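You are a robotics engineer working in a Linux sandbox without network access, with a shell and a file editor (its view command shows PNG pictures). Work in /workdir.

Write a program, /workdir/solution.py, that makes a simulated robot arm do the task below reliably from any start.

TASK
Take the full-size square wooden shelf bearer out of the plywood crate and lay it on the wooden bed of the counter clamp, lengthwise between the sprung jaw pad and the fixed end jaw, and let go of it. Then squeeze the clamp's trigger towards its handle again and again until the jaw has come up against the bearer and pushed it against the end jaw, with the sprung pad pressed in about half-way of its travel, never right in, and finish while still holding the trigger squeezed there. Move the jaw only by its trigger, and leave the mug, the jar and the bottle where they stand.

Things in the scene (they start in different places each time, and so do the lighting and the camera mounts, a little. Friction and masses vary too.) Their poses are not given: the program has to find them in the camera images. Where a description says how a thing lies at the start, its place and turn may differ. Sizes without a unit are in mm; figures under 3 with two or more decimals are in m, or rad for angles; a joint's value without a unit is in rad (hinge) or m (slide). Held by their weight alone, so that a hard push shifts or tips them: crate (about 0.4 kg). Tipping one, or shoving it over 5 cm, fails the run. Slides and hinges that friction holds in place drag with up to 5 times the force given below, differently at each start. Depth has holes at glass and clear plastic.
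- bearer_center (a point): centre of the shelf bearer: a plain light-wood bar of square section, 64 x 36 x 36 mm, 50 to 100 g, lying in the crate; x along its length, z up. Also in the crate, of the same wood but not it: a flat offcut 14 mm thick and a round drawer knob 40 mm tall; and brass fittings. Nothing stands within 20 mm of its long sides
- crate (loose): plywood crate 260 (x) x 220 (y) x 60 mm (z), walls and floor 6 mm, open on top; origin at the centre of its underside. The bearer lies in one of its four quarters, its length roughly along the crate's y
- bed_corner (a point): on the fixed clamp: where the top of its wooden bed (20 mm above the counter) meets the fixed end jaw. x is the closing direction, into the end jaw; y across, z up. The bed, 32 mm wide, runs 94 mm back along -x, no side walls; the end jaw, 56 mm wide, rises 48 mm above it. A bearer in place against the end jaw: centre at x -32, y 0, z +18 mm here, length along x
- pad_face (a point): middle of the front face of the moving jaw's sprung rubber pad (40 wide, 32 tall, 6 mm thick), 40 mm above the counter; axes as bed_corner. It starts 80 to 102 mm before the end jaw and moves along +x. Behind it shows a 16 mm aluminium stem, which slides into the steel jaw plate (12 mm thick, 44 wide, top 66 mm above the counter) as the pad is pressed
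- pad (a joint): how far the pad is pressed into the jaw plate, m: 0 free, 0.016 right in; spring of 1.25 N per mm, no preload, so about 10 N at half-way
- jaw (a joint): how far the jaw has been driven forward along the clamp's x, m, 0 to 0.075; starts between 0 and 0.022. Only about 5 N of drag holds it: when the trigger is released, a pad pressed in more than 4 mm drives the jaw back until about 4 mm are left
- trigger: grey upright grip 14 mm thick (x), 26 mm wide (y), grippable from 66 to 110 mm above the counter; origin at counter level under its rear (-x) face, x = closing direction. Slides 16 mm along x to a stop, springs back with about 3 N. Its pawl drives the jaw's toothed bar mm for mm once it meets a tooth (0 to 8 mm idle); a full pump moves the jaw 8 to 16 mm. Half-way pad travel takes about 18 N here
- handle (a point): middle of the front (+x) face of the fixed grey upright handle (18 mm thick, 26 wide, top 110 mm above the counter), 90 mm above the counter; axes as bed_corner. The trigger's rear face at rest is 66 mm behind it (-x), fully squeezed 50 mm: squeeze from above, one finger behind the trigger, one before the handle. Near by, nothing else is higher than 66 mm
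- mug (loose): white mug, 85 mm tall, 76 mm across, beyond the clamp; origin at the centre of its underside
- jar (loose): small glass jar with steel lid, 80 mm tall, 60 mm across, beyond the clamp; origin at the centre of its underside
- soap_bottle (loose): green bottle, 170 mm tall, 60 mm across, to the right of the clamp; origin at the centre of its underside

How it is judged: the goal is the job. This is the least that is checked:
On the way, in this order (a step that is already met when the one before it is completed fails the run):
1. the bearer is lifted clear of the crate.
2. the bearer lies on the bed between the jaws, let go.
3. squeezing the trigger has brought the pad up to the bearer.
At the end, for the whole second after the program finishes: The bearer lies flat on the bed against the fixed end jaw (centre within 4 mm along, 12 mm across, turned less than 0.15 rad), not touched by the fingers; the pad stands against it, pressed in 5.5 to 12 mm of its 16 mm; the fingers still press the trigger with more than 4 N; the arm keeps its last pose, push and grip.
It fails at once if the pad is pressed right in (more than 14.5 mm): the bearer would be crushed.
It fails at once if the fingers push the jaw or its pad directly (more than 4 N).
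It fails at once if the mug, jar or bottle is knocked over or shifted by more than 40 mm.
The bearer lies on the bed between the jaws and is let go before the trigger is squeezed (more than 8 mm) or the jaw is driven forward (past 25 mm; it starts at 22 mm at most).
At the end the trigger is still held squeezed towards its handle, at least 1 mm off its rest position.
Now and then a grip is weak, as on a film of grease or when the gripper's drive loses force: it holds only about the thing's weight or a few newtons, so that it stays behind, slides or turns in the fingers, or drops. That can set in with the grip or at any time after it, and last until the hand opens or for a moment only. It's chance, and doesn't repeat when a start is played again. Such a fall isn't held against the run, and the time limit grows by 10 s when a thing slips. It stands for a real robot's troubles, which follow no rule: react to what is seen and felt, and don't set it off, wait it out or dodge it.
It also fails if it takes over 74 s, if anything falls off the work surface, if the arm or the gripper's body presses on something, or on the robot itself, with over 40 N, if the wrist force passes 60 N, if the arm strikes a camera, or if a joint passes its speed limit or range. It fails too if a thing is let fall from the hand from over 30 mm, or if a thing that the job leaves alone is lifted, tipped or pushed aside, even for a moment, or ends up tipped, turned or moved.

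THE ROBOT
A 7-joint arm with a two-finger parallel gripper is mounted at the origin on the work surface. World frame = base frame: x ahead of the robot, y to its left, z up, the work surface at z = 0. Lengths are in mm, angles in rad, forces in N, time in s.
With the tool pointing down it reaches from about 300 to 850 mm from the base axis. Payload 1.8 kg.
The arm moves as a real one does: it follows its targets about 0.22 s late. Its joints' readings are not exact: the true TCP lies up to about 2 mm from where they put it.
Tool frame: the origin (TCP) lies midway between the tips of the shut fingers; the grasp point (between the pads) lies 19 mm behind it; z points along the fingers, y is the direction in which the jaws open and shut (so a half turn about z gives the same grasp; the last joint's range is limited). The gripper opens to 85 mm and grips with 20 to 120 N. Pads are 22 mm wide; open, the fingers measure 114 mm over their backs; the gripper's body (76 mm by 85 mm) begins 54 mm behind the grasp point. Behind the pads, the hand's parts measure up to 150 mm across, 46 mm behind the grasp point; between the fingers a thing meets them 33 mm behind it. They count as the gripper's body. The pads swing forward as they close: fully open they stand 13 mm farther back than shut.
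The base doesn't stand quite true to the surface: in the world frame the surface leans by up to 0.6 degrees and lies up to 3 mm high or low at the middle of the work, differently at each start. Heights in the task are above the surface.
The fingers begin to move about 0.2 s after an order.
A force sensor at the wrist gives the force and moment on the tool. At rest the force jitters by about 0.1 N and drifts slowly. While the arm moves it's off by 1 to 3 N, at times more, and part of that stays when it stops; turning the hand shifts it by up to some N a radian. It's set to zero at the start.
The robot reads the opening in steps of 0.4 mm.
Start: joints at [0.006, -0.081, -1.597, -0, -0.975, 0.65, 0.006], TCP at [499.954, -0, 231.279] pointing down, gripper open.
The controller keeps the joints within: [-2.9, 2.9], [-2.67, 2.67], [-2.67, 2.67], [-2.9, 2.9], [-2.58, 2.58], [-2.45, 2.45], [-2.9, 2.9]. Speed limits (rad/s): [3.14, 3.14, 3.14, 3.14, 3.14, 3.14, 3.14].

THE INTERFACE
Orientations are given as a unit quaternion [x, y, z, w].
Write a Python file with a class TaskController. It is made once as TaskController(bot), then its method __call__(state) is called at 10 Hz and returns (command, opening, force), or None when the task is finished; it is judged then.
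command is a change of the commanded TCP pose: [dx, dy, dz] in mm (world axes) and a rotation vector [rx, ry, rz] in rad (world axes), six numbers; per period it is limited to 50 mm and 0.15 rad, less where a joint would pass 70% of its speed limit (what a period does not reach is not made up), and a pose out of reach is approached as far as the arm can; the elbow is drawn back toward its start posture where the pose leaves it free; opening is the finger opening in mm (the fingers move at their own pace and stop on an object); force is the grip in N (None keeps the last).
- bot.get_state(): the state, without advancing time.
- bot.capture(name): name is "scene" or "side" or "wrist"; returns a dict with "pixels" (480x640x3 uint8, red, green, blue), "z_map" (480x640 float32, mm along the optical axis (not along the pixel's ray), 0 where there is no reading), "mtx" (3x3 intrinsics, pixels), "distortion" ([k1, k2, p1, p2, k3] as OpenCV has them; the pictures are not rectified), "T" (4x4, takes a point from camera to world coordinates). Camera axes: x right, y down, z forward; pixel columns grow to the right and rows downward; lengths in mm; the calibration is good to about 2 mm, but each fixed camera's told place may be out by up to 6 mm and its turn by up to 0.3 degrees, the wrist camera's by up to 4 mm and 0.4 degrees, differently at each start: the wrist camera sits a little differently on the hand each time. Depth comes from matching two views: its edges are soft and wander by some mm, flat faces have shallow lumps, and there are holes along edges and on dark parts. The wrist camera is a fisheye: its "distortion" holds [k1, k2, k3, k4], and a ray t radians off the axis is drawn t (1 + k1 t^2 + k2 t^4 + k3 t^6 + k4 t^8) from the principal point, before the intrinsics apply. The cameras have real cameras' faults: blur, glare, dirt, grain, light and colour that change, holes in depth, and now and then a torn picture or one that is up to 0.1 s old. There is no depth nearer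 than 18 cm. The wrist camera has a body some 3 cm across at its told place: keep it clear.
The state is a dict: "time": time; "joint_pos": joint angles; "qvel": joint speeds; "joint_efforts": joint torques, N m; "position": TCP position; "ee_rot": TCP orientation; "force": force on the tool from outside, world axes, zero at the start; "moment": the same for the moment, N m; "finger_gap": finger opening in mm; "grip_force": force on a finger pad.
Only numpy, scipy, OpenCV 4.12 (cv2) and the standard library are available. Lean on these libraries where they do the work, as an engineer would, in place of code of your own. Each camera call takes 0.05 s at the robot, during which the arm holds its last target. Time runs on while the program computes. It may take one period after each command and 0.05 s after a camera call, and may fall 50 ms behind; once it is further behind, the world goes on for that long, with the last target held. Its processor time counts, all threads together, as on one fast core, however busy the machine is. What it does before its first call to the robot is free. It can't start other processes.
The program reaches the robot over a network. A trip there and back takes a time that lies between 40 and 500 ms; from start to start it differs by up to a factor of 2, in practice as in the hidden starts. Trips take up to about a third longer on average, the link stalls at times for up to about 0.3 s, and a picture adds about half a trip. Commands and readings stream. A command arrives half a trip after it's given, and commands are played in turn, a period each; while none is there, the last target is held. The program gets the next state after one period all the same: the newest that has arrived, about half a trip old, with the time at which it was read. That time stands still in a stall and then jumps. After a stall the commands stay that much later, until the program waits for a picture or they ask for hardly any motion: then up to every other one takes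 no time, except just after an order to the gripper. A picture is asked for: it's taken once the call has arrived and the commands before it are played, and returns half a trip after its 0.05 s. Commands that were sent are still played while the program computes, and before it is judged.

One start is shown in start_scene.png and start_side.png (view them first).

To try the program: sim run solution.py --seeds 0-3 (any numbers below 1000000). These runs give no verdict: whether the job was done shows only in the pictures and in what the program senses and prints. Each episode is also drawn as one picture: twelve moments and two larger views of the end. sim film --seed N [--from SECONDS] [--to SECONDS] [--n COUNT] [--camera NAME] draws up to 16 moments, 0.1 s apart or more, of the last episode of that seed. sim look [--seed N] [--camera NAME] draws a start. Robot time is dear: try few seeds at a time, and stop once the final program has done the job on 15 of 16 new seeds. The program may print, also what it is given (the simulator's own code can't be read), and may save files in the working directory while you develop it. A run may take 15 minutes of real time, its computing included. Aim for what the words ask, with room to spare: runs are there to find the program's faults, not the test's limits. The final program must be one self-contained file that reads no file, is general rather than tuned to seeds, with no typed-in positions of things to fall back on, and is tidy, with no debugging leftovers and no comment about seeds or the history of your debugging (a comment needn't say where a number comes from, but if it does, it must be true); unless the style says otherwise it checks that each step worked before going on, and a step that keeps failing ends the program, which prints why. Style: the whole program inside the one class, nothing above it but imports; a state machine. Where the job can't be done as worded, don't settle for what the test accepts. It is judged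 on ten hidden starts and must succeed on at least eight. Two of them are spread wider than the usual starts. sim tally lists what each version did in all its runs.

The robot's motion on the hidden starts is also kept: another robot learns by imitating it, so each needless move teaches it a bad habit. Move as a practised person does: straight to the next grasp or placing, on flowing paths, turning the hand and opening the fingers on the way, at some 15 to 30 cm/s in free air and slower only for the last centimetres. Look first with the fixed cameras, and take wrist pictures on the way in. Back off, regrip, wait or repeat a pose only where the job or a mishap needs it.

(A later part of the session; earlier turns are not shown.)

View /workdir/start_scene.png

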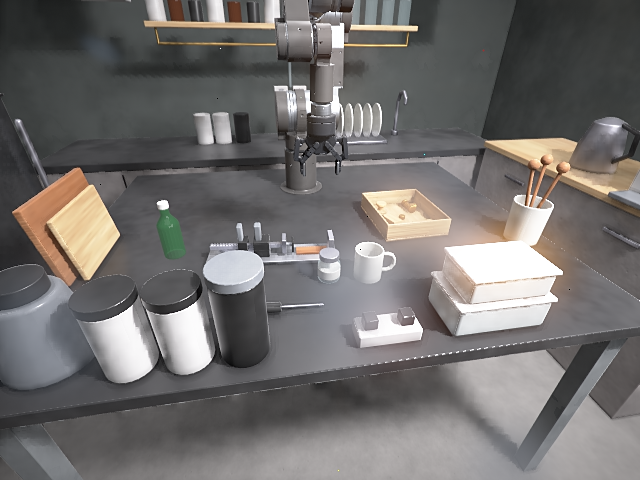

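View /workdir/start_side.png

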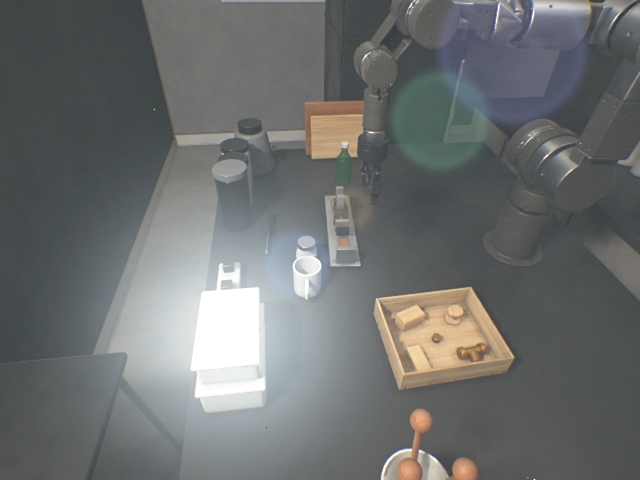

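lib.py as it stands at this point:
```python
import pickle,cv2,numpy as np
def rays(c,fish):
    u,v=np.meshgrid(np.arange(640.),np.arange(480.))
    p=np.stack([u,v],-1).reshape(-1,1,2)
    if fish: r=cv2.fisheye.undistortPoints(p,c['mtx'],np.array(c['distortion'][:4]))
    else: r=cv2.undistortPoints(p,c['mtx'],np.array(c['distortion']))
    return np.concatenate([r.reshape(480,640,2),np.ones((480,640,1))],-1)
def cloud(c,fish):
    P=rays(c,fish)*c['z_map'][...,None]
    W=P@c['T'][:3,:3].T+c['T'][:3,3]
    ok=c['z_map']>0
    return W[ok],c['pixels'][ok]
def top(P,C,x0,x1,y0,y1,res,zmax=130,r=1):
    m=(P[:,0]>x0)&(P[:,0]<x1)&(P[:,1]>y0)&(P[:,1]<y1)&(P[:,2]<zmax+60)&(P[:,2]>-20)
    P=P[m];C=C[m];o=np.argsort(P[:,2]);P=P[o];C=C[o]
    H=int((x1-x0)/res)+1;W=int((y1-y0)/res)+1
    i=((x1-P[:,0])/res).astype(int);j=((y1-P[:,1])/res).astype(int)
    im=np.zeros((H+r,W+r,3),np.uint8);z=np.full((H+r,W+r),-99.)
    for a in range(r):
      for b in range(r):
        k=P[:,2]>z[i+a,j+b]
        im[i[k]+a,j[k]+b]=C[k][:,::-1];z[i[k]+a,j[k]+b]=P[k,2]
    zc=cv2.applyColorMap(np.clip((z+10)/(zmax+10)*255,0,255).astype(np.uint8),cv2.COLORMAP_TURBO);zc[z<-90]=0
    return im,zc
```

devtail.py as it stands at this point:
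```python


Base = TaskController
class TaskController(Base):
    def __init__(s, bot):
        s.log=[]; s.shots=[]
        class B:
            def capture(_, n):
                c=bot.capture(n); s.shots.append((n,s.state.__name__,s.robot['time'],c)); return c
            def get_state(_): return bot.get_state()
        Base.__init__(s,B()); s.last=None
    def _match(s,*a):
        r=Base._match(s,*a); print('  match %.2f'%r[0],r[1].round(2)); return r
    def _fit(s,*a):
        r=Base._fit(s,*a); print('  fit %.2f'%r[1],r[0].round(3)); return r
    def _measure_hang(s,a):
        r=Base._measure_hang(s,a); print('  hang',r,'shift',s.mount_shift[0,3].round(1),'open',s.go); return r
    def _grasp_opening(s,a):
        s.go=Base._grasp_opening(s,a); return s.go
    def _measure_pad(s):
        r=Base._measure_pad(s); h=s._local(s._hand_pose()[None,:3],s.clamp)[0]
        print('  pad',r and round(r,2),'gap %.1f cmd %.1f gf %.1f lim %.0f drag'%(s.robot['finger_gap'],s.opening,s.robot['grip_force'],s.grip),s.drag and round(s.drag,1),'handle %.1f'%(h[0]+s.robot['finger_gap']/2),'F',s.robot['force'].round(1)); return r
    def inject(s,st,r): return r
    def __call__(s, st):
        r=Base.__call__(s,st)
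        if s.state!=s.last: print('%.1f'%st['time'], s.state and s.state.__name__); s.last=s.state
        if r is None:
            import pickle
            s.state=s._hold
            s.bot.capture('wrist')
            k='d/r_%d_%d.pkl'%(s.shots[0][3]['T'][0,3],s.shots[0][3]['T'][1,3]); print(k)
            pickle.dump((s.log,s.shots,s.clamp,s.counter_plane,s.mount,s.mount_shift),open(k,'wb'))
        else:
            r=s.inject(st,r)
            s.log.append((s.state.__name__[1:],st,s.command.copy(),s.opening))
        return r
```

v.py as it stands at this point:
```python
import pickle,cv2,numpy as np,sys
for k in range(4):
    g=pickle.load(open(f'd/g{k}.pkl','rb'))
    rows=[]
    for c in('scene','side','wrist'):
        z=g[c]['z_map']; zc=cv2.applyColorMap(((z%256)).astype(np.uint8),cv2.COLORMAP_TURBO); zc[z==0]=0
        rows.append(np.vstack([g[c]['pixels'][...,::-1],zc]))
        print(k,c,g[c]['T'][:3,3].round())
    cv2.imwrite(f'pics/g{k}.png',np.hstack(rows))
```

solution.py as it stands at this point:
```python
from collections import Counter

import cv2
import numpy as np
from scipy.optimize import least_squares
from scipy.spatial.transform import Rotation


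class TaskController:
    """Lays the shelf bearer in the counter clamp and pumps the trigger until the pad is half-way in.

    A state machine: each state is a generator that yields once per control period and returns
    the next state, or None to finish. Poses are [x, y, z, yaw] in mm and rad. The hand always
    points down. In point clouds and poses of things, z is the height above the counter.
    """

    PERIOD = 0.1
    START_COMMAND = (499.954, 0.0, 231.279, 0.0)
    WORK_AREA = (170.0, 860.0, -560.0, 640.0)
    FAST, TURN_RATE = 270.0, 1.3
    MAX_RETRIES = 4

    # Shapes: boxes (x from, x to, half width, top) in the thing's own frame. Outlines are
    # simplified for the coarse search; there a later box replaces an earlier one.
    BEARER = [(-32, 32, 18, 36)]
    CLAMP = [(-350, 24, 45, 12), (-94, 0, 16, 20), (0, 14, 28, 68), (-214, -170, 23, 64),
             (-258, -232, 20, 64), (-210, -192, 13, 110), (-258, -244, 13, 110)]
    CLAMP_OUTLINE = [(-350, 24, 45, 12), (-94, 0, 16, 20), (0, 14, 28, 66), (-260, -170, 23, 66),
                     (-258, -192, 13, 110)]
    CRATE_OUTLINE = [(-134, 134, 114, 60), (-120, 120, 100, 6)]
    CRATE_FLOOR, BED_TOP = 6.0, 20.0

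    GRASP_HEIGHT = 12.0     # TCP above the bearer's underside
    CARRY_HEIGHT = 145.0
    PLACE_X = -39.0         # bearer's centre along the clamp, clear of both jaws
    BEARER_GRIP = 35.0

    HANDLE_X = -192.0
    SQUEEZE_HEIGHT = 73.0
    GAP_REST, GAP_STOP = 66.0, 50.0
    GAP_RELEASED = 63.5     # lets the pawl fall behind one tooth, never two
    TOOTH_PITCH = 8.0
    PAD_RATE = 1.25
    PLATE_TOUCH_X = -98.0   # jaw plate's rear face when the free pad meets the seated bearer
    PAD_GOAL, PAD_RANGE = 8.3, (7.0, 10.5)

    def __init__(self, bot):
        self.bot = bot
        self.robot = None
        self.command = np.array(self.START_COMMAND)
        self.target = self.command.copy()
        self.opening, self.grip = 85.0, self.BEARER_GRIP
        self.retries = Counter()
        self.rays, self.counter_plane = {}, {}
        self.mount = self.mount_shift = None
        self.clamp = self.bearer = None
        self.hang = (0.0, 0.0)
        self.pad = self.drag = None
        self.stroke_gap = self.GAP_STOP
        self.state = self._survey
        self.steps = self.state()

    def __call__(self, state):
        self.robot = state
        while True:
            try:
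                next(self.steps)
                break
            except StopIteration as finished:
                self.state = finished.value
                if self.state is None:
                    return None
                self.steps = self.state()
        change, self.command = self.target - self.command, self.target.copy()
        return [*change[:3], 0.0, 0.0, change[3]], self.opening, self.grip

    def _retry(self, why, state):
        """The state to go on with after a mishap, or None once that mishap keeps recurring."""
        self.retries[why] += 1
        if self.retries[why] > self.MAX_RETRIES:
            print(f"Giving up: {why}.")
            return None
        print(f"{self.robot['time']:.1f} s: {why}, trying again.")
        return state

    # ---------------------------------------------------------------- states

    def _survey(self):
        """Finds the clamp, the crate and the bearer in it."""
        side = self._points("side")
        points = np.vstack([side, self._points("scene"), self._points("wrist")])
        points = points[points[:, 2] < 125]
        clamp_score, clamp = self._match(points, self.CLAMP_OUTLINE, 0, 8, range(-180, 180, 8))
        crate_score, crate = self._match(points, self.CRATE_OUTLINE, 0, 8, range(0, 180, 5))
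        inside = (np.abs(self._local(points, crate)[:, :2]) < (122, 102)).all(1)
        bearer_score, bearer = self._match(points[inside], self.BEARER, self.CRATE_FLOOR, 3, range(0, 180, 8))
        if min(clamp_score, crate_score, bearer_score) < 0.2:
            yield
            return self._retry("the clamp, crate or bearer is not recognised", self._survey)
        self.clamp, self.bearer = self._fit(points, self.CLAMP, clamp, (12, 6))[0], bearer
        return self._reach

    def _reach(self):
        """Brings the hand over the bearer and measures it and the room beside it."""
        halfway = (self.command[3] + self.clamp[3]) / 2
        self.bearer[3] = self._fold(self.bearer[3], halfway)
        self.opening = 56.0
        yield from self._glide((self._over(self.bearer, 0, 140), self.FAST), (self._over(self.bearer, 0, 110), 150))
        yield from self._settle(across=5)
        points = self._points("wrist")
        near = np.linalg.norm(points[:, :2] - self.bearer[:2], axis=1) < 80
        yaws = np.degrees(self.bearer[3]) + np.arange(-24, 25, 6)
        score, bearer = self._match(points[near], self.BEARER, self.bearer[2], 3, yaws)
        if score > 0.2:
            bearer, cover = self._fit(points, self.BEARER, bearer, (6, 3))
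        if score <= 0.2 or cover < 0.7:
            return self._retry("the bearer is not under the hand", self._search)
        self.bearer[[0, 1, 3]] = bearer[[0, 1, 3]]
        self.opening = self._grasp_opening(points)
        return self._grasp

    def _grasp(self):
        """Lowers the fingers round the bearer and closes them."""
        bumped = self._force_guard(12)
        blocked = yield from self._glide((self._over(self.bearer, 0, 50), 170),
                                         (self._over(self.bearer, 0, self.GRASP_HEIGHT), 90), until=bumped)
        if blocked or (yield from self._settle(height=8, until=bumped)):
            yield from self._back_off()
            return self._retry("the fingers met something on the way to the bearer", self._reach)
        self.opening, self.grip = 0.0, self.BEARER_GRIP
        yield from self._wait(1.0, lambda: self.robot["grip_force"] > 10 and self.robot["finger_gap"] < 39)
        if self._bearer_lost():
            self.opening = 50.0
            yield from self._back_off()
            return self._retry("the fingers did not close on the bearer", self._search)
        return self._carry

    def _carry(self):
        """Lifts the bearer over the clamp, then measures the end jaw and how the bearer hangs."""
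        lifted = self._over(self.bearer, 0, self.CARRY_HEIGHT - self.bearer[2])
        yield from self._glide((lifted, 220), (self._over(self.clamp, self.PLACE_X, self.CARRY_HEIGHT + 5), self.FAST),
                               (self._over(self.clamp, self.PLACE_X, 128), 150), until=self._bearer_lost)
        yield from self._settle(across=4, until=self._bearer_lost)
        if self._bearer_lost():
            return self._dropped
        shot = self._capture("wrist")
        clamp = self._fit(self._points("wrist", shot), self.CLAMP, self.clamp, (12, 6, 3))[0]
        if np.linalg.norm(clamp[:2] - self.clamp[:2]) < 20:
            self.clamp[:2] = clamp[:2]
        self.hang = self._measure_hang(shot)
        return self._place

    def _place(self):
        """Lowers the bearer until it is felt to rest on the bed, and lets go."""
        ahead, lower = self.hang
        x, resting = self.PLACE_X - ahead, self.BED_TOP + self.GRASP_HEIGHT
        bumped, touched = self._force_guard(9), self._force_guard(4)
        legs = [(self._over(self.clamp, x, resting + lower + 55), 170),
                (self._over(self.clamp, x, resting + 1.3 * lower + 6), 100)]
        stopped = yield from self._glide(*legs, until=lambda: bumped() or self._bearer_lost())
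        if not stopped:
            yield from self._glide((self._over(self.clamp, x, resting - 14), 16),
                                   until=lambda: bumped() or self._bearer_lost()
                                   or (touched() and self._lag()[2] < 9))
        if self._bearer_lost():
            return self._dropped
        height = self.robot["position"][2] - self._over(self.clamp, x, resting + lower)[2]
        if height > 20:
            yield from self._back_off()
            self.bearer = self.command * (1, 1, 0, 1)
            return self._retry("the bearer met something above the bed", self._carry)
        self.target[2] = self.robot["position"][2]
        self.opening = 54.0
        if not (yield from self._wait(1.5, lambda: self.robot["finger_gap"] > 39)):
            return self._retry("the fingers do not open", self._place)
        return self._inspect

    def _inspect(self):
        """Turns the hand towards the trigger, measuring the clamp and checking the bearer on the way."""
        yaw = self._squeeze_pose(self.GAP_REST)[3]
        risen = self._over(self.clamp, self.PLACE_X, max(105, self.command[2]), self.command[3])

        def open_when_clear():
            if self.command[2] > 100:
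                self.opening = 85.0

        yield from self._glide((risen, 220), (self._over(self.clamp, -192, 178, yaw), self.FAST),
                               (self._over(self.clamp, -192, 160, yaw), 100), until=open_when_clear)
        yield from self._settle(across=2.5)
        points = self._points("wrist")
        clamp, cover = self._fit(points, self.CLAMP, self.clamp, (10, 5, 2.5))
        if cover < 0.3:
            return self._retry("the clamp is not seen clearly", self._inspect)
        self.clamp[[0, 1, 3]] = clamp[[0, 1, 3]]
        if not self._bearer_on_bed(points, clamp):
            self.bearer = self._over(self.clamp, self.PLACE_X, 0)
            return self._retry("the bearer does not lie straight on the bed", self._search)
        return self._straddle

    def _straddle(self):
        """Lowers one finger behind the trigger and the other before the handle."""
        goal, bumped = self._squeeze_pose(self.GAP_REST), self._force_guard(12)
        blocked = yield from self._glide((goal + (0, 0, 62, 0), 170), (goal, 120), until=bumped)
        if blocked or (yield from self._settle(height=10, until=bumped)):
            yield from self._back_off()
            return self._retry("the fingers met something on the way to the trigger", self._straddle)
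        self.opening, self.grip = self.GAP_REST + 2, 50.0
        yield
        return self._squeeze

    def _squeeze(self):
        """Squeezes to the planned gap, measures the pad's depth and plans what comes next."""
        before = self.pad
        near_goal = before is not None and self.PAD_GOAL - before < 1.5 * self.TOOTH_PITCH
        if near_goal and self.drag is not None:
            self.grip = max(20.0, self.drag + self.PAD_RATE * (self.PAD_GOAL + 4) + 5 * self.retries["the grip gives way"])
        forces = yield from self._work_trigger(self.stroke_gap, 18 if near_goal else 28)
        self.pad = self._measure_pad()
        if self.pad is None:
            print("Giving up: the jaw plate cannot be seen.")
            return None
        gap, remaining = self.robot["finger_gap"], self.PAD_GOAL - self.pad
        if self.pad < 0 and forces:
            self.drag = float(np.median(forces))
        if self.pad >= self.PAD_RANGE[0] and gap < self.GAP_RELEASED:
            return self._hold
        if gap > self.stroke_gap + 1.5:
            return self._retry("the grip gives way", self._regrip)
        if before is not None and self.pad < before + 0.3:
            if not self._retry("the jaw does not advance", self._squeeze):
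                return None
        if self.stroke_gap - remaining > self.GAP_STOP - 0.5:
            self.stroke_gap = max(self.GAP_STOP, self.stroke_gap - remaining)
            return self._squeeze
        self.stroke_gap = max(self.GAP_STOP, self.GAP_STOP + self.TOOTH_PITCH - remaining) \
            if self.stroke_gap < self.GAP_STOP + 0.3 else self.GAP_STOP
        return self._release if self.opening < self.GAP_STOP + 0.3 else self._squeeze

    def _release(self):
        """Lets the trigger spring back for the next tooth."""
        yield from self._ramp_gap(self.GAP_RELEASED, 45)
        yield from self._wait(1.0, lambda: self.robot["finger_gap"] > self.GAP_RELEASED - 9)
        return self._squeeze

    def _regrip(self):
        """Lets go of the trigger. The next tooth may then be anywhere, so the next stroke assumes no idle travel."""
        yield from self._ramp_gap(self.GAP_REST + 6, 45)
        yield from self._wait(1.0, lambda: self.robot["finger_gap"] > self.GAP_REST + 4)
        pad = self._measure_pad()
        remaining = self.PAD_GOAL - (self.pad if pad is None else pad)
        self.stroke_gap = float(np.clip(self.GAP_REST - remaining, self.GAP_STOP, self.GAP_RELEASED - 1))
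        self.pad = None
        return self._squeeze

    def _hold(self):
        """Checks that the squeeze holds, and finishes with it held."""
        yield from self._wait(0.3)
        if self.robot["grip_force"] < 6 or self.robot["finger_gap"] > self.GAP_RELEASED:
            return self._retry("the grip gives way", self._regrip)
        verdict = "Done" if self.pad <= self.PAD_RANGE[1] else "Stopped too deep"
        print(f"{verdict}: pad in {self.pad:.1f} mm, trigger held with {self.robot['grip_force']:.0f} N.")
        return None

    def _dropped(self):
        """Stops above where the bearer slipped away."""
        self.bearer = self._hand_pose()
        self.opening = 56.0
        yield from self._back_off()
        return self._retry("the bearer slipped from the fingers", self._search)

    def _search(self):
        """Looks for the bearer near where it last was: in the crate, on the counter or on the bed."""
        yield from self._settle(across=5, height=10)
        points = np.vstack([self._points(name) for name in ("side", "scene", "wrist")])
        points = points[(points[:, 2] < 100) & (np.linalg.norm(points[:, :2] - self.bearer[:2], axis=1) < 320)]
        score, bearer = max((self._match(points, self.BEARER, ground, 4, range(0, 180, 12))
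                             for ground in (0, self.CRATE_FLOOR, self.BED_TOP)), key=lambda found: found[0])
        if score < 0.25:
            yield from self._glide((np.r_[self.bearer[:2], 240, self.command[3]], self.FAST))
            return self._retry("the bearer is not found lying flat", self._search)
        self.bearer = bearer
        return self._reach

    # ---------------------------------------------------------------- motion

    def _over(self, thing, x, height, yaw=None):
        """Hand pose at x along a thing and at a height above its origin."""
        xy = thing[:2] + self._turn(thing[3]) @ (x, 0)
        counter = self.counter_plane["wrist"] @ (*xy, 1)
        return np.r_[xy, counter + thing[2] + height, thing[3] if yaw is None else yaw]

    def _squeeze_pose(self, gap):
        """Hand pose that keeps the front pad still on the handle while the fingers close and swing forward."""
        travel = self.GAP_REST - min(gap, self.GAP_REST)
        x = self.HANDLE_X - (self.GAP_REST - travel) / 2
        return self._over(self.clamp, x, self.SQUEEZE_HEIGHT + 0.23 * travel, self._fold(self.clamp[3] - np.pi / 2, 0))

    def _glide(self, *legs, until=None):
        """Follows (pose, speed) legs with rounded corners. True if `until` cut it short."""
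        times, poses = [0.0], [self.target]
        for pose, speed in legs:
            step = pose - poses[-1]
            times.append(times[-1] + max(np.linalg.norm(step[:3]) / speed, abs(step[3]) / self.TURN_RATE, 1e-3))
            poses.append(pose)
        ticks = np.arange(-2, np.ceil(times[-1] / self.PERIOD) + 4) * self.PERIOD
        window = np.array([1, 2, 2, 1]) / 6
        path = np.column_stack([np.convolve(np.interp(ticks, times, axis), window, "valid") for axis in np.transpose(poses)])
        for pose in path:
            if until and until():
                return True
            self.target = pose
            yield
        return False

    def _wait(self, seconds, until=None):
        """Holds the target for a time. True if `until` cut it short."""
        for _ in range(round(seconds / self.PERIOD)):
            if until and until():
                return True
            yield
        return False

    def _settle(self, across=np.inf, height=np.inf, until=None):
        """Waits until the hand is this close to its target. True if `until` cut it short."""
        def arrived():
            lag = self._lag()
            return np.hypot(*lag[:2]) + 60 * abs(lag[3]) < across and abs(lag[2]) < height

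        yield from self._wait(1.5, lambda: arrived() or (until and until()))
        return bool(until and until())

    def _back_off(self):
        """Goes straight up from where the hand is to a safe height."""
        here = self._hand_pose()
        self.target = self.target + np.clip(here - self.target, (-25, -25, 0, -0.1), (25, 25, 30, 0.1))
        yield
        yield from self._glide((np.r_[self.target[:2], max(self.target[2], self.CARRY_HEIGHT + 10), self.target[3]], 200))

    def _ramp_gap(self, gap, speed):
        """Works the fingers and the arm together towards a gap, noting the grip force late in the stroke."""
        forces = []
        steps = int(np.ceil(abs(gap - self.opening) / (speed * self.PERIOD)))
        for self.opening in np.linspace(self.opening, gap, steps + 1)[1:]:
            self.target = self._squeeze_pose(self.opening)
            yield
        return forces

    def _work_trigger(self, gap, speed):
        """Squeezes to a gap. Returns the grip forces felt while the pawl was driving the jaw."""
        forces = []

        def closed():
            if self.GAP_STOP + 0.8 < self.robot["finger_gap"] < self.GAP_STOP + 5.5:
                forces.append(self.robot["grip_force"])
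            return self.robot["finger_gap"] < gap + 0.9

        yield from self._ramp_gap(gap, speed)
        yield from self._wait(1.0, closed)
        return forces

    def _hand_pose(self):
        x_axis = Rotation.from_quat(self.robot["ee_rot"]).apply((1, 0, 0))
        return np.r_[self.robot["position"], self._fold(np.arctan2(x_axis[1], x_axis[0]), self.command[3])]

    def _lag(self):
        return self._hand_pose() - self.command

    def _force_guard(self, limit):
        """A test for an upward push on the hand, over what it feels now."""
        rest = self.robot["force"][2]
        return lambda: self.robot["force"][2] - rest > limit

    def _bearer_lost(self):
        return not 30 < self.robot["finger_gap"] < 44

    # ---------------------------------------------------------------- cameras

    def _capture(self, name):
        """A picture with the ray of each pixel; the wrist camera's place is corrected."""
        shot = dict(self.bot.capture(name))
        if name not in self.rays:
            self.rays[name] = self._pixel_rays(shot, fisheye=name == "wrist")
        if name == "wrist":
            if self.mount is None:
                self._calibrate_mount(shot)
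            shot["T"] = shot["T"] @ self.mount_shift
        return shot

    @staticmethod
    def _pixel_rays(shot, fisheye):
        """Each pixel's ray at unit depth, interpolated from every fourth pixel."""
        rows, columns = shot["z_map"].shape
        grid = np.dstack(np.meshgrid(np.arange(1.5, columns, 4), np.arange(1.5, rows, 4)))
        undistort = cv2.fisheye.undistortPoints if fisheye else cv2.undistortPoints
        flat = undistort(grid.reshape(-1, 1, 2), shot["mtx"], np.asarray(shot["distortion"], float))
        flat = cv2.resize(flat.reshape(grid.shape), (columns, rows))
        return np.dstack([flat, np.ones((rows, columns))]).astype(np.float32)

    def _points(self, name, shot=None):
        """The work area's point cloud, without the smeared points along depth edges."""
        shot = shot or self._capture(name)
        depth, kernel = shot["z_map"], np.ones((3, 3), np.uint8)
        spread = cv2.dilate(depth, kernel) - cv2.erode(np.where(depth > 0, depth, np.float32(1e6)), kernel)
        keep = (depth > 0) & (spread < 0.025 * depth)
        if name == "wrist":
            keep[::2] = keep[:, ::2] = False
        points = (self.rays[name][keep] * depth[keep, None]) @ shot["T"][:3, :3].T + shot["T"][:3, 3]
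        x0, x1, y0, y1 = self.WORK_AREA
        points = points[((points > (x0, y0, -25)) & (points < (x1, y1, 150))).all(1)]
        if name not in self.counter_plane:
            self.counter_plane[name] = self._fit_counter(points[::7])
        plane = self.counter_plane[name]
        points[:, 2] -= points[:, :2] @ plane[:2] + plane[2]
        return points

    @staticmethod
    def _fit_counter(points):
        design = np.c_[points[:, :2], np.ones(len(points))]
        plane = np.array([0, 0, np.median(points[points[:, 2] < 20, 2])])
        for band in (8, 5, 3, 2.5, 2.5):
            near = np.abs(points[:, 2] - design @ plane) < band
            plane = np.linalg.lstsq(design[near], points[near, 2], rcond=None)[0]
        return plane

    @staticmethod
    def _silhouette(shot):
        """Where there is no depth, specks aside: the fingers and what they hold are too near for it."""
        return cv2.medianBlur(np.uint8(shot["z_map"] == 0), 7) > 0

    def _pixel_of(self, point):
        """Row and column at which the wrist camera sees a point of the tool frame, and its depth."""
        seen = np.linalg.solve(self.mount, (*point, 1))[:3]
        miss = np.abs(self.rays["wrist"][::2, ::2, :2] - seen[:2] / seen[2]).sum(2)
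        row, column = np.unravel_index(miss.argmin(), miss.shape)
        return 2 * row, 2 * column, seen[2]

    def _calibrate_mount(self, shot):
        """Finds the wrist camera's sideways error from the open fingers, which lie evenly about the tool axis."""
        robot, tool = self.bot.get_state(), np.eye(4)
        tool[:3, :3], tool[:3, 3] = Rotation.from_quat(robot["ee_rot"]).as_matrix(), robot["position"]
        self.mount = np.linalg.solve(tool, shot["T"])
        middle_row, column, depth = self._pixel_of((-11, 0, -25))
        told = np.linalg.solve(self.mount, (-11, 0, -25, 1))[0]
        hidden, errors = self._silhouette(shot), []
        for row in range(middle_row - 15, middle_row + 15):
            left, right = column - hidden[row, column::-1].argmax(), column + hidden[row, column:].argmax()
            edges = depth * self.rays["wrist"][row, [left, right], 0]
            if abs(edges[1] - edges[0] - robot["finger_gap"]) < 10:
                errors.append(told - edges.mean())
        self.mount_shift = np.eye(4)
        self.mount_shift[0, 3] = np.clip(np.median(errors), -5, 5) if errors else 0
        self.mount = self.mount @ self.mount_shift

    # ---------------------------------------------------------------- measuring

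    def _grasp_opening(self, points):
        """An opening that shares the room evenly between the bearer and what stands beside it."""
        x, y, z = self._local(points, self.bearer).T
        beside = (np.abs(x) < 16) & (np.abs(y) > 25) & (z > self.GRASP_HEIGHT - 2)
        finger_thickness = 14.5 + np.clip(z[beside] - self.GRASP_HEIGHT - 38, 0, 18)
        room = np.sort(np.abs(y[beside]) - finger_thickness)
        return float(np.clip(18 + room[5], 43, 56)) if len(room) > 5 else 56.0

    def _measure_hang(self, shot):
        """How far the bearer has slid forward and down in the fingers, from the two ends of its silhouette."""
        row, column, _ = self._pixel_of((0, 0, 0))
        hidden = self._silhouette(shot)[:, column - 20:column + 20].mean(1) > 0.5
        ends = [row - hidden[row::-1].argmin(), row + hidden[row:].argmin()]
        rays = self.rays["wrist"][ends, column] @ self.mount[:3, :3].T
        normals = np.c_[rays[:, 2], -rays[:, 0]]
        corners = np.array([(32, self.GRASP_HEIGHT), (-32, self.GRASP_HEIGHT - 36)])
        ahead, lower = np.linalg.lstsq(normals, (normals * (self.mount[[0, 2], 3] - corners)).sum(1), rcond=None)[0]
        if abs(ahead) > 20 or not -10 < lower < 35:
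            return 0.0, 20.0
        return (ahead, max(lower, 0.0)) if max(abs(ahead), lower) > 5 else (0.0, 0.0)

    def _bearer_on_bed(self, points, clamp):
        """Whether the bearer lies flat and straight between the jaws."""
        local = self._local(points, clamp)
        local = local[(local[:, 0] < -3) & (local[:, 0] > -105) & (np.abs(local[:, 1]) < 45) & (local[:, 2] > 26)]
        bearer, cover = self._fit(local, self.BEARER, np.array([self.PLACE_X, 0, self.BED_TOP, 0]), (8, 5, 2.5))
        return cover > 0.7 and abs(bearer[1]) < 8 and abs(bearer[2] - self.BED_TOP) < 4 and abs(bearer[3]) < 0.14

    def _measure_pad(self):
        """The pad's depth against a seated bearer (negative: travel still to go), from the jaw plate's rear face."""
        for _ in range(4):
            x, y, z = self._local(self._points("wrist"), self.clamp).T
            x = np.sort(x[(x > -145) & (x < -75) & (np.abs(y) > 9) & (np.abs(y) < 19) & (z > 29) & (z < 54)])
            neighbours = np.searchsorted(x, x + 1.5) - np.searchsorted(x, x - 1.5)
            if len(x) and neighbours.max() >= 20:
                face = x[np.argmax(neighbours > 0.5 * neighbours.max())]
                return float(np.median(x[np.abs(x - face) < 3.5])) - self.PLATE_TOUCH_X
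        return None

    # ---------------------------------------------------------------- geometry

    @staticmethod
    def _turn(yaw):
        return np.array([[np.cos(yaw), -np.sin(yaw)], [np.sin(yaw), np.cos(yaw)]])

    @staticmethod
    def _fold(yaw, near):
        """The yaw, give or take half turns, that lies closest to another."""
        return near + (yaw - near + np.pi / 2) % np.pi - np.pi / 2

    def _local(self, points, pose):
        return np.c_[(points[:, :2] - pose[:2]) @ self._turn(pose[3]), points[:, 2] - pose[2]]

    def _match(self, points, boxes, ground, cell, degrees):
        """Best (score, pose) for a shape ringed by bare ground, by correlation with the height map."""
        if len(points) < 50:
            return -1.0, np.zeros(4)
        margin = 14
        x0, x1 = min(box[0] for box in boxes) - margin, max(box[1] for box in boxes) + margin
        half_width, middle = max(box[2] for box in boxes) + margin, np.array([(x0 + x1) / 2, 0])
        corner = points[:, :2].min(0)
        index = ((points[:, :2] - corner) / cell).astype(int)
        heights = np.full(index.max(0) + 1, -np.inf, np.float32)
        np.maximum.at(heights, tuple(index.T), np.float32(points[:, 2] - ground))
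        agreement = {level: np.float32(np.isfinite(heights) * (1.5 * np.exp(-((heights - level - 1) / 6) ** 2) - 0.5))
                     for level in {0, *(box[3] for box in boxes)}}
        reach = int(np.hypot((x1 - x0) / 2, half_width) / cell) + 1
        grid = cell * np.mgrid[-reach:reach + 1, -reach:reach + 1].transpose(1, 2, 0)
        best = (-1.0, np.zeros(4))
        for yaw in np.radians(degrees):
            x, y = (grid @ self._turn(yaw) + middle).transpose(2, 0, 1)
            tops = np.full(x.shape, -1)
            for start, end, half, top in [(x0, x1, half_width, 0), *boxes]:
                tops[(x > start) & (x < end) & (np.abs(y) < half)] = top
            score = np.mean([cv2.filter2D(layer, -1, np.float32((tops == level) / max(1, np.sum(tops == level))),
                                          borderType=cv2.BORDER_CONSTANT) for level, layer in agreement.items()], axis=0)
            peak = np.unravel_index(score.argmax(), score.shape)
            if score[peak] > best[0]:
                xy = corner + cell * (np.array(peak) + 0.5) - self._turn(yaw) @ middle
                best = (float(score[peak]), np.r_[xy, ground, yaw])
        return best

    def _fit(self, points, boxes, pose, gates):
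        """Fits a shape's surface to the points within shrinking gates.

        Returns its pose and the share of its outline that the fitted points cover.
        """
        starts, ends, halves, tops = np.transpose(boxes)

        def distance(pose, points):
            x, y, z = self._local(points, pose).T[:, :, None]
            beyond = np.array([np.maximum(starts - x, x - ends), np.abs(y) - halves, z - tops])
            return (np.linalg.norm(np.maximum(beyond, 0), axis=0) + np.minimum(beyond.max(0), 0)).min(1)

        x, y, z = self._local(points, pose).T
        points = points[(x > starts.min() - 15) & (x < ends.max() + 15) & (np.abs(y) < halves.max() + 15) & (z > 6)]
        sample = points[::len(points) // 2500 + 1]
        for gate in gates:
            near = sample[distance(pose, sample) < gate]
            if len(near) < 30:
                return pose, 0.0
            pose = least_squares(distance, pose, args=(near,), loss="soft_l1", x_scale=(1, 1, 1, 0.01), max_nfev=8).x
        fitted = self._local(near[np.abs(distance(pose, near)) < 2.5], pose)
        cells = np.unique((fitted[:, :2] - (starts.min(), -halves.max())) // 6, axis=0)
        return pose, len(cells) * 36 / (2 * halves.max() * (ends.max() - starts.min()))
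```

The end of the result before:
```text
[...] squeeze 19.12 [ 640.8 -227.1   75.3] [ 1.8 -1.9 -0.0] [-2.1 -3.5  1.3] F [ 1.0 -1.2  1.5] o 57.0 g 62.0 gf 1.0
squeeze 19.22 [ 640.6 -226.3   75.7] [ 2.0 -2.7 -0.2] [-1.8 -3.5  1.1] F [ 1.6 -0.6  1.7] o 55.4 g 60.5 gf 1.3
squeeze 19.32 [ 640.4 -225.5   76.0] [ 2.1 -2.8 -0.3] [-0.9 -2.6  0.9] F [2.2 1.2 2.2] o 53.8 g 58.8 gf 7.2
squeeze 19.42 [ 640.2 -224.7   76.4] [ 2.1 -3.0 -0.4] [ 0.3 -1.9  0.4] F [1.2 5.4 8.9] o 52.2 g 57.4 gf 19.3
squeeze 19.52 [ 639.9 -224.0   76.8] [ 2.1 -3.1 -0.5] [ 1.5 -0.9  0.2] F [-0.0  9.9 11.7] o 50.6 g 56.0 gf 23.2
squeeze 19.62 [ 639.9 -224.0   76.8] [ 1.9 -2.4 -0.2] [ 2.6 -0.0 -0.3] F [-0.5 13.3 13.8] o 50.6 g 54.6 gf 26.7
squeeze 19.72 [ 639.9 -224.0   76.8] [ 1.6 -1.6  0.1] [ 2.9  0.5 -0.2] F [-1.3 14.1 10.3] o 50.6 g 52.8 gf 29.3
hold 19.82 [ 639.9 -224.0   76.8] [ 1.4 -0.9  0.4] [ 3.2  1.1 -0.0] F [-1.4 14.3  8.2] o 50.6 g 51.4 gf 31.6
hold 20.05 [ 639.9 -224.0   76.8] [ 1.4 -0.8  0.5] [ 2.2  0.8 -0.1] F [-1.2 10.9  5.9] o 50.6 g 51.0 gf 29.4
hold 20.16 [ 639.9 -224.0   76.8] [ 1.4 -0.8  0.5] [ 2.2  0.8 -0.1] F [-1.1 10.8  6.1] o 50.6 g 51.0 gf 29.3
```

```bash
cd /workdir; cat > ed.py <<'E'
import re
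s=open('solution.py').read()
def cut(a,b,new):
    global s
    i=s.index(a); j=s.index(b,i); s=s[:i]+new+s[j:]
def rep(a,b):
    global s
    assert s.count(a)==1,a
    s=s.replace(a,b)
cut('    def _squeeze(self):','    def _dropped(self):','''    def _squeeze(self):
        """Squeezes to the planned gap, measures the pad's depth and plans what comes next."""
        before, narrowest = self.pad, np.inf

        def gave_way():
            nonlocal narrowest
            gap = self.robot["finger_gap"]
            if self.robot["grip_force"] > 5:
                narrowest = min(narrowest, gap)
            return gap > narrowest + 2.5 and narrowest < self.GAP_RELEASED - 2 and gap > self.opening + 6

        def closed():
            return self.robot["finger_gap"] < self.stroke_gap + 0.9

        last_stroke = before is not None and self.PAD_GOAL - before < 1.5 * self.TOOTH_PITCH
        yield from self._work_trigger(self.stroke_gap, 18 if last_stroke else 25)
        yield from self._wait(0.9, lambda: closed() or gave_way())
        if gave_way() or self.robot["grip_force"] < 4 and not closed():
            return self._retry("the grip on the trigger gives way", self._regrip)
        self.pad = self._measure_pad()
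        if self.pad is None:
            print("Giving up: the jaw plate cannot be seen.")
            return None
        if self.pad >= self.PAD_RANGE[0]:
            return self._hold
        if not closed():
            self.grip += 5
            return self._retry("the trigger is stiff", self._squeeze)
        if before is not None and self.pad < before + 0.3 and not self._retry("the jaw does not advance", self._squeeze):
            return None
        remaining = self.PAD_GOAL - self.pad
        if self.stroke_gap > self.GAP_STOP:
            self.stroke_gap = max(self.GAP_STOP, self.stroke_gap - remaining)
            return self._squeeze
        if self.TOOTH_PITCH / 2 < remaining < 1.5 * self.TOOTH_PITCH:
            # Cap the grip for the last stroke, so that it stalls before the pad is right in.
            felt = self.bot.get_state()["grip_force"]
            self.grip = max(20.0, felt + self.PAD_RATE * (self.PAD_STALL - max(self.pad, 0)))
        self.stroke_gap = self.GAP_STOP + max(0.0, self.TOOTH_PITCH - remaining)
        return self._release

    def _release(self):
        """Lets the trigger spring back for the next tooth."""
        yield from self._work_trigger(self.GAP_RELEASED, 45)
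        if not (yield from self._wait(1.2, lambda: self.robot["finger_gap"] > self.GAP_STOP + 4)):
            return self._retry("the fingers do not open", self._release)
        return self._squeeze

    def _regrip(self):
        """Lets go of the trigger. The next tooth may then be anywhere, so the next stroke assumes no idle travel."""
        self.opening = max(self.opening, self.robot["finger_gap"])
        yield from self._work_trigger(self.GAP_REST + 8, 80)
        yield from self._wait(1.0, lambda: self.robot["finger_gap"] > self.GAP_REST + 6)
        pad = self._measure_pad()
        if pad is None:
            return self._retry("the jaw plate cannot be seen", self._regrip)
        self.stroke_gap = float(np.clip(self.GAP_REST - (self.PAD_GOAL - pad), self.GAP_STOP, self.GAP_RELEASED))
        self.pad = None
        return self._squeeze

    def _hold(self):
        """Checks that the squeeze holds, and finishes with it held."""
        yield from self._wait(0.3)
        if self.robot["grip_force"] < 6 and self.stroke_gap > self.GAP_STOP:
            self.stroke_gap = max(self.GAP_STOP, self.stroke_gap - 1.5)
            return self._squeeze
        if self.robot["grip_force"] < 6 or self.robot["finger_gap"] > self.stroke_gap + 3:
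            return self._retry("the grip on the trigger gives way", self._regrip)
        verdict = "Done" if self.pad <= self.PAD_RANGE[1] else "Stopped too deep"
        print(f"{verdict}: pad in {self.pad:.1f} mm, trigger held with {self.robot['grip_force']:.0f} N.")
        return None

''')
cut('    def _ramp_gap(self','    def _hand_pose','''    def _work_trigger(self, gap, speed):
        """Moves the fingers to a gap. The arm goes a step ahead, so that the fingers need not drag it along."""
        steps = int(np.ceil(abs(gap - self.opening) / (speed * self.PERIOD)))
        gaps = np.linspace(self.opening, gap, steps + 1)[1:]
        for opening, next_opening in zip(gaps, [*gaps[1:], gap]):
            self.opening, self.target = opening, self._squeeze_pose(next_opening)
            yield

''')
rep('0.23 * travel','0.42 * travel')
rep('SQUEEZE_HEIGHT = 73.0','SQUEEZE_HEIGHT = 71.0')
rep("PAD_GOAL, PAD_RANGE = 8.3, (7.0, 10.5)","PAD_GOAL, PAD_RANGE, PAD_STALL = 8.5, (7.0, 11.0), 13.0")
rep('self.pad = self.drag = None','self.pad = None')
rep('resting - 14), 16)','resting - 14), 13)')
rep('self._force_guard(9), self._force_guard(4)','self._force_guard(9), self._force_guard(3)')
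rep('self.target[2] = self.robot["position"][2]\n','self.target[2] = self.robot["position"][2] + 0.5\n')
open('solution.py','w').write(s)
d=open('devtail.py').read()
d=d.replace("lim %.0f drag'","lim %.0f'").replace("s.drag and round(s.drag,1),","")
d=d.replace("            import pickle\n","""            import pickle
            for tg in ('grasp','place','squeeze'):
                F=np.array([l[1]['force'] for l in s.log if l[0]==tg])
                if len(F): print('  ',tg,'F',(F-F[0]).min(0).round(),(F-F[0]).max(0).round())
""").replace("import pickle\n","import pickle\n            np.set_printoptions(suppress=True)\n",1).replace("s.log=[];","np.set_printoptions(suppress=True); s.log=[];")
d=d.replace("if s.state!=s.last: print","if s.state!=s.last and s.state not in (s._squeeze,s._release): print")
open('devtail.py','w').write(d)
E
python3 ed.py; cat solution.py devtail.py > dev.py; sim run dev.py --seeds 0,2,3,4
```

```text
seed 0: ran (19.57 s, 0.45 s of it while the program computed)
  peaks (forces smoothed over 0.04 s; joint_speed as a share of its limit): {'wrist_N': 20.3, 'joint_speed': 0.44}
  printed:
      match 0.40 [485.44  98.16   0.     1.33]
      match 0.36 [390.   372.     0.     0.61]
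      match 0.61 [366.52 295.79   6.     0.42]
      fit 0.72 [485.187  96.685   0.001   1.283]
    0.0 _reach
      match 0.65 [363.27 295.3    6.     0.52]
      fit 1.09 [362.177 296.191   3.773   0.492]
    2.9 _grasp
    4.8 _carry
      fit 0.21 [487.281  93.059  -0.681   1.278]
      hang (0.0, 0.0) shift -1.6 open 56.0
    7.1 _place
    9.6 _inspect
      fit 0.61 [485.09   97.167   0.276   1.288]
      fit 1.30 [-38.7    -0.999  20.014   0.01 ]
    11.8 _straddle
      pad -7.55 gap 50.3 cmd 50.0 gf 14.7 lim 50 handle -193.5 F [-0.  -0.2 15.9]
      pad 0.37 gap 50.3 cmd 50.0 gf 15.1 lim 50 handle -193.5 F [ 1.  -1.7 13. ]
      pad 7.82 gap 50.3 cmd 50.0 gf 23.3 lim 30 handle -193.6 F [-0.9 -3.9 14. ]
    17.6 _hold
    Done: pad in 7.8 mm, trigger held with 23 N.
    18.1 None
       grasp F [-1. -1. -0.] [0. 1. 1.]
       place F [-4. -2. -1.] [ 1.  0. 20.]
       squeeze F [-4. -7. -1.] [ 0.  0. 32.]
    d/r_735_863.pkl
seed 2: ran (21.57 s, 0.42 s of it while the program computed)
  peaks (forces smoothed over 0.04 s; joint_speed as a share of its limit): {'wrist_N': 19.19, 'joint_speed': 0.56}
  printed:
      match 0.45 [629.44  34.29   0.     1.33]
      match 0.32 [574.01 348.13   0.     0.  ]
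      match 0.58 [510.51 301.64   6.     0.  ]
      fit 0.72 [625.08   29.043   0.061   1.332]
    0.0 _reach
      match 0.77 [509.59 298.87   6.    -0.31]
      fit 1.16 [505.99  297.361   7.095  -0.255]
    2.7 _grasp
    4.5 _carry
      fit 0.21 [630.262  25.552   0.25    1.311]
      hang (0.0, 0.0) shift 0.0 open 56.0
    7.0 _place
    9.6 _inspect
      fit 0.61 [624.991  29.827  -0.321   1.327]
      fit 1.27 [-38.776  -3.53   20.03    0.02 ]
    11.9 _straddle
      pad -14.6 gap 50.3 cmd 50.0 gf 18.0 lim 50 handle -191.9 F [-0.4  7.3  9.4]
      pad -6.8 gap 50.3 cmd 50.0 gf 18.5 lim 50 handle -191.9 F [ 1.4  8.  13.1]
      pad 1.24 gap 50.3 cmd 50.0 gf 20.7 lim 50 handle -192.0 F [-0.5 11.  14.4]
      pad 8.03 gap 51.4 cmd 50.7 gf 28.3 lim 34 handle -191.9 F [-1.9  8.4 14.2]
    19.5 _hold
    Done: pad in 8.0 mm, trigger held with 28 N.
    20.1 None
       grasp F [-0. -2.  0.] [2. 0. 2.]
       place F [-2. -1. -0.] [ 0.  0. 11.]
       squeeze F [-2. -3. -3.] [ 3. 14. 22.]
    d/r_729_879.pkl
seed 3: ran (23.27 s, 0.42 s of it while the program computed)
  peaks (forces smoothed over 0.04 s; joint_speed as a share of its limit): {'wrist_N': 22.66, 'joint_speed': 0.52}
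  printed:
      match 0.46 [576.31 -49.06   0.     1.61]
      match 0.41 [574.   244.04   0.     2.88]
      match 0.75 [509.87 208.09   6.     2.65]
      fit 0.62 [575.112 -49.337  -0.046   1.619]
    0.0 _reach
      match 0.80 [509.92 208.63   6.    -0.49]
      fit 1.09 [508.48  210.132   5.421  -0.54 ]
    2.4 _grasp
    4.3 _carry
      fit 0.22 [575.747 -50.377   0.454   1.62 ]
      hang (0.0, 0.0) shift -0.2 open 56.0
    7.3 _place
    10.0 _inspect
      fit 0.64 [574.002 -49.437   1.062   1.622]
      fit 1.28 [-38.825  -1.691  19.952   0.012]
    12.3 _straddle
      pad -22.93 gap 50.0 cmd 50.0 gf 9.5 lim 50 handle -193.1 F [ 2.3 -2.2 -8.5]
      pad -14.92 gap 50.0 cmd 50.0 gf 8.0 lim 50 handle -193.0 F [ -2.8  -5.1 -16. ]
      pad -6.8 gap 50.0 cmd 50.0 gf 8.9 lim 50 handle -193.1 F [  2.6  -2.9 -11.5]
      pad 1.21 gap 50.0 cmd 50.0 gf 9.1 lim 50 handle -193.0 F [ -1.3  -5.9 -19.1]
      pad 8.01 gap 51.0 cmd 50.7 gf 18.1 lim 24 handle -193.1 F [  3.2  -4.9 -18.6]
    21.2 _hold
    Done: pad in 8.0 mm, trigger held with 18 N.
    21.7 None
       grasp F [-1. -1. -1.] [0. 1. 0.]
       place F [-5. -0. -0.] [ 1.  1. 22.]
       squeeze F [ -3.  -7. -15.] [ 3.  2. 11.]
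    d/r_706_889.pkl
seed 4: ran (21.49 s, 0.47 s of it while the program computed)
  peaks (forces smoothed over 0.04 s; joint_speed as a share of its limit): {'wrist_N': 20.41, 'joint_speed': 0.35}
  printed:
      match 0.46 [629.44 -13.82   0.     1.33]
      match 0.35 [446.01 292.02   0.     2.97]
      match 0.67 [370.06 256.27   6.     2.23]
      fit 0.67 [624.082 -17.282  -0.083   1.332]
    0.0 _reach
      match 0.79 [366.77 258.03   6.     2.23]
      fit 1.14 [367.157 256.121   5.19    2.182]
    3.2 _grasp
    5.1 _carry
      fit 0.18 [626.604 -18.021   0.185   1.326]
      hang (0.0, 0.0) shift -0.2 open 56.0
    7.9 _place
    10.4 _inspect
      fit 0.62 [625.109 -17.524   0.529   1.328]
      fit 1.30 [-38.606  -1.813  19.983   0.01 ]
    12.6 _straddle
      pad -14.89 gap 50.7 cmd 50.0 gf 11.2 lim 50 handle -192.7 F [  4.6   5.7 -16.1]
      pad -6.89 gap 50.3 cmd 50.0 gf 13.5 lim 50 handle -192.6 F [-3.4  5.3 13.2]
      pad 1.02 gap 50.3 cmd 50.0 gf 15.8 lim 50 handle -192.7 F [ 0.2  5.4 -1.2]
      pad 7.94 gap 51.0 cmd 50.5 gf 24.2 lim 26 handle -192.8 F [-4.5  7.6 19. ]
    19.6 _hold
    Done: pad in 7.9 mm, trigger held with 24 N.
    20.0 None
       grasp F [-2. -1. -1.] [0. 0. 1.]
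       place F [-2. -1. -0.] [ 1.  0. 14.]
       squeeze F [ -4.  -4. -13.] [ 4. 10. 17.]
    d/r_754_855.pkl
seed 0 drawn, picture: /workdir/pics/film_11_0.png
seed 2 drawn, picture: /workdir/pics/film_11_2.png
seed 3 drawn, picture: /workdir/pics/film_11_3.png
seed 4 drawn, picture: /workdir/pics/film_11_4.png
4 run
```

```bash
cd /workdir; cat > chk.py <<'E'
from lib import *
import sys
from solution import TaskController as T
rows=[]
for f in sys.argv[1:]:
    log,shots,c,pl,mount,sh=pickle.load(open(f,'rb'))
    class B:
        def capture(s,n): return s.s
    b=B();t=T(b);t.counter_plane=pl;t.mount=mount;t.mount_shift=sh
    W=[s for s in shots if s[1] in('_squeeze','_hold')]
    row=[]
    for s in (W[-3],W[-1]):
        b.s=s[3];Q=t._local(t._points('wrist'),c)
        x=Q[(Q[:,0]>-130)&(Q[:,0]<-50)&(Q[:,1]>8)&(Q[:,1]<19.5)&(Q[:,2]>27)&(Q[:,2]<53),0]
        h,e=np.histogram(x,np.arange(-130,-50,1.)); pk=[round(np.median(x[abs(x-e[i]-.5)<2]),1) for i in range(1,len(h)-1) if h[i]>=max(h[max(0,i-3):i+4]) and h[i]>6]
        print(f,s[1],[float(p) for p in pk])
        im=cv2.resize(s[3]['pixels'][190:340,:230,::-1],None,fx=3.5,fy=3.5,interpolation=cv2.INTER_CUBIC)
        # overlay: end-jaw face, seated bearer top
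        Ti=np.linalg.inv(s[3]['T']@sh)
        for bx,col in (((-64,0,18,56),(0,255,0)),((-70,-64,20,56),(255,0,255))):
            q=np.array([[bx[0],-bx[2]],[bx[1],-bx[2]],[bx[1],bx[2]],[bx[0],bx[2]]])@t._turn(c[3]).T+c[:2]
            P=np.c_[q,q@pl['wrist'][:2]+pl['wrist'][2]+bx[3]+c[2],np.ones(4)]@Ti.T
            uv=cv2.fisheye.distortPoints((P[:,:2]/P[:,2:3]).reshape(-1,1,2),s[3]['mtx'],np.array(s[3]['distortion'][:4])).reshape(-1,2)
            if s is W[-1]: cv2.polylines(im,[((uv+.5-[0,190])*3.5).astype(np.int32)],True,col)
        row.append(im)
    rows.append(np.hstack(row))
cv2.imwrite('pics/c.png',np.vstack(rows))
E
python3 chk.py d/r_735_863.pkl d/r_729_879.pkl d/r_706_889.pkl
```

View /workdir/pics/c.png

```text
d/r_735_863.pkl _squeeze [-97.7, -70.1]
d/r_735_863.pkl _hold [-90.0]
d/r_729_879.pkl _squeeze [-96.9, -69.7]
d/r_729_879.pkl _hold [-89.9]
d/r_706_889.pkl _squeeze [-96.9, -69.8]
d/r_706_889.pkl _hold [-89.9]
```

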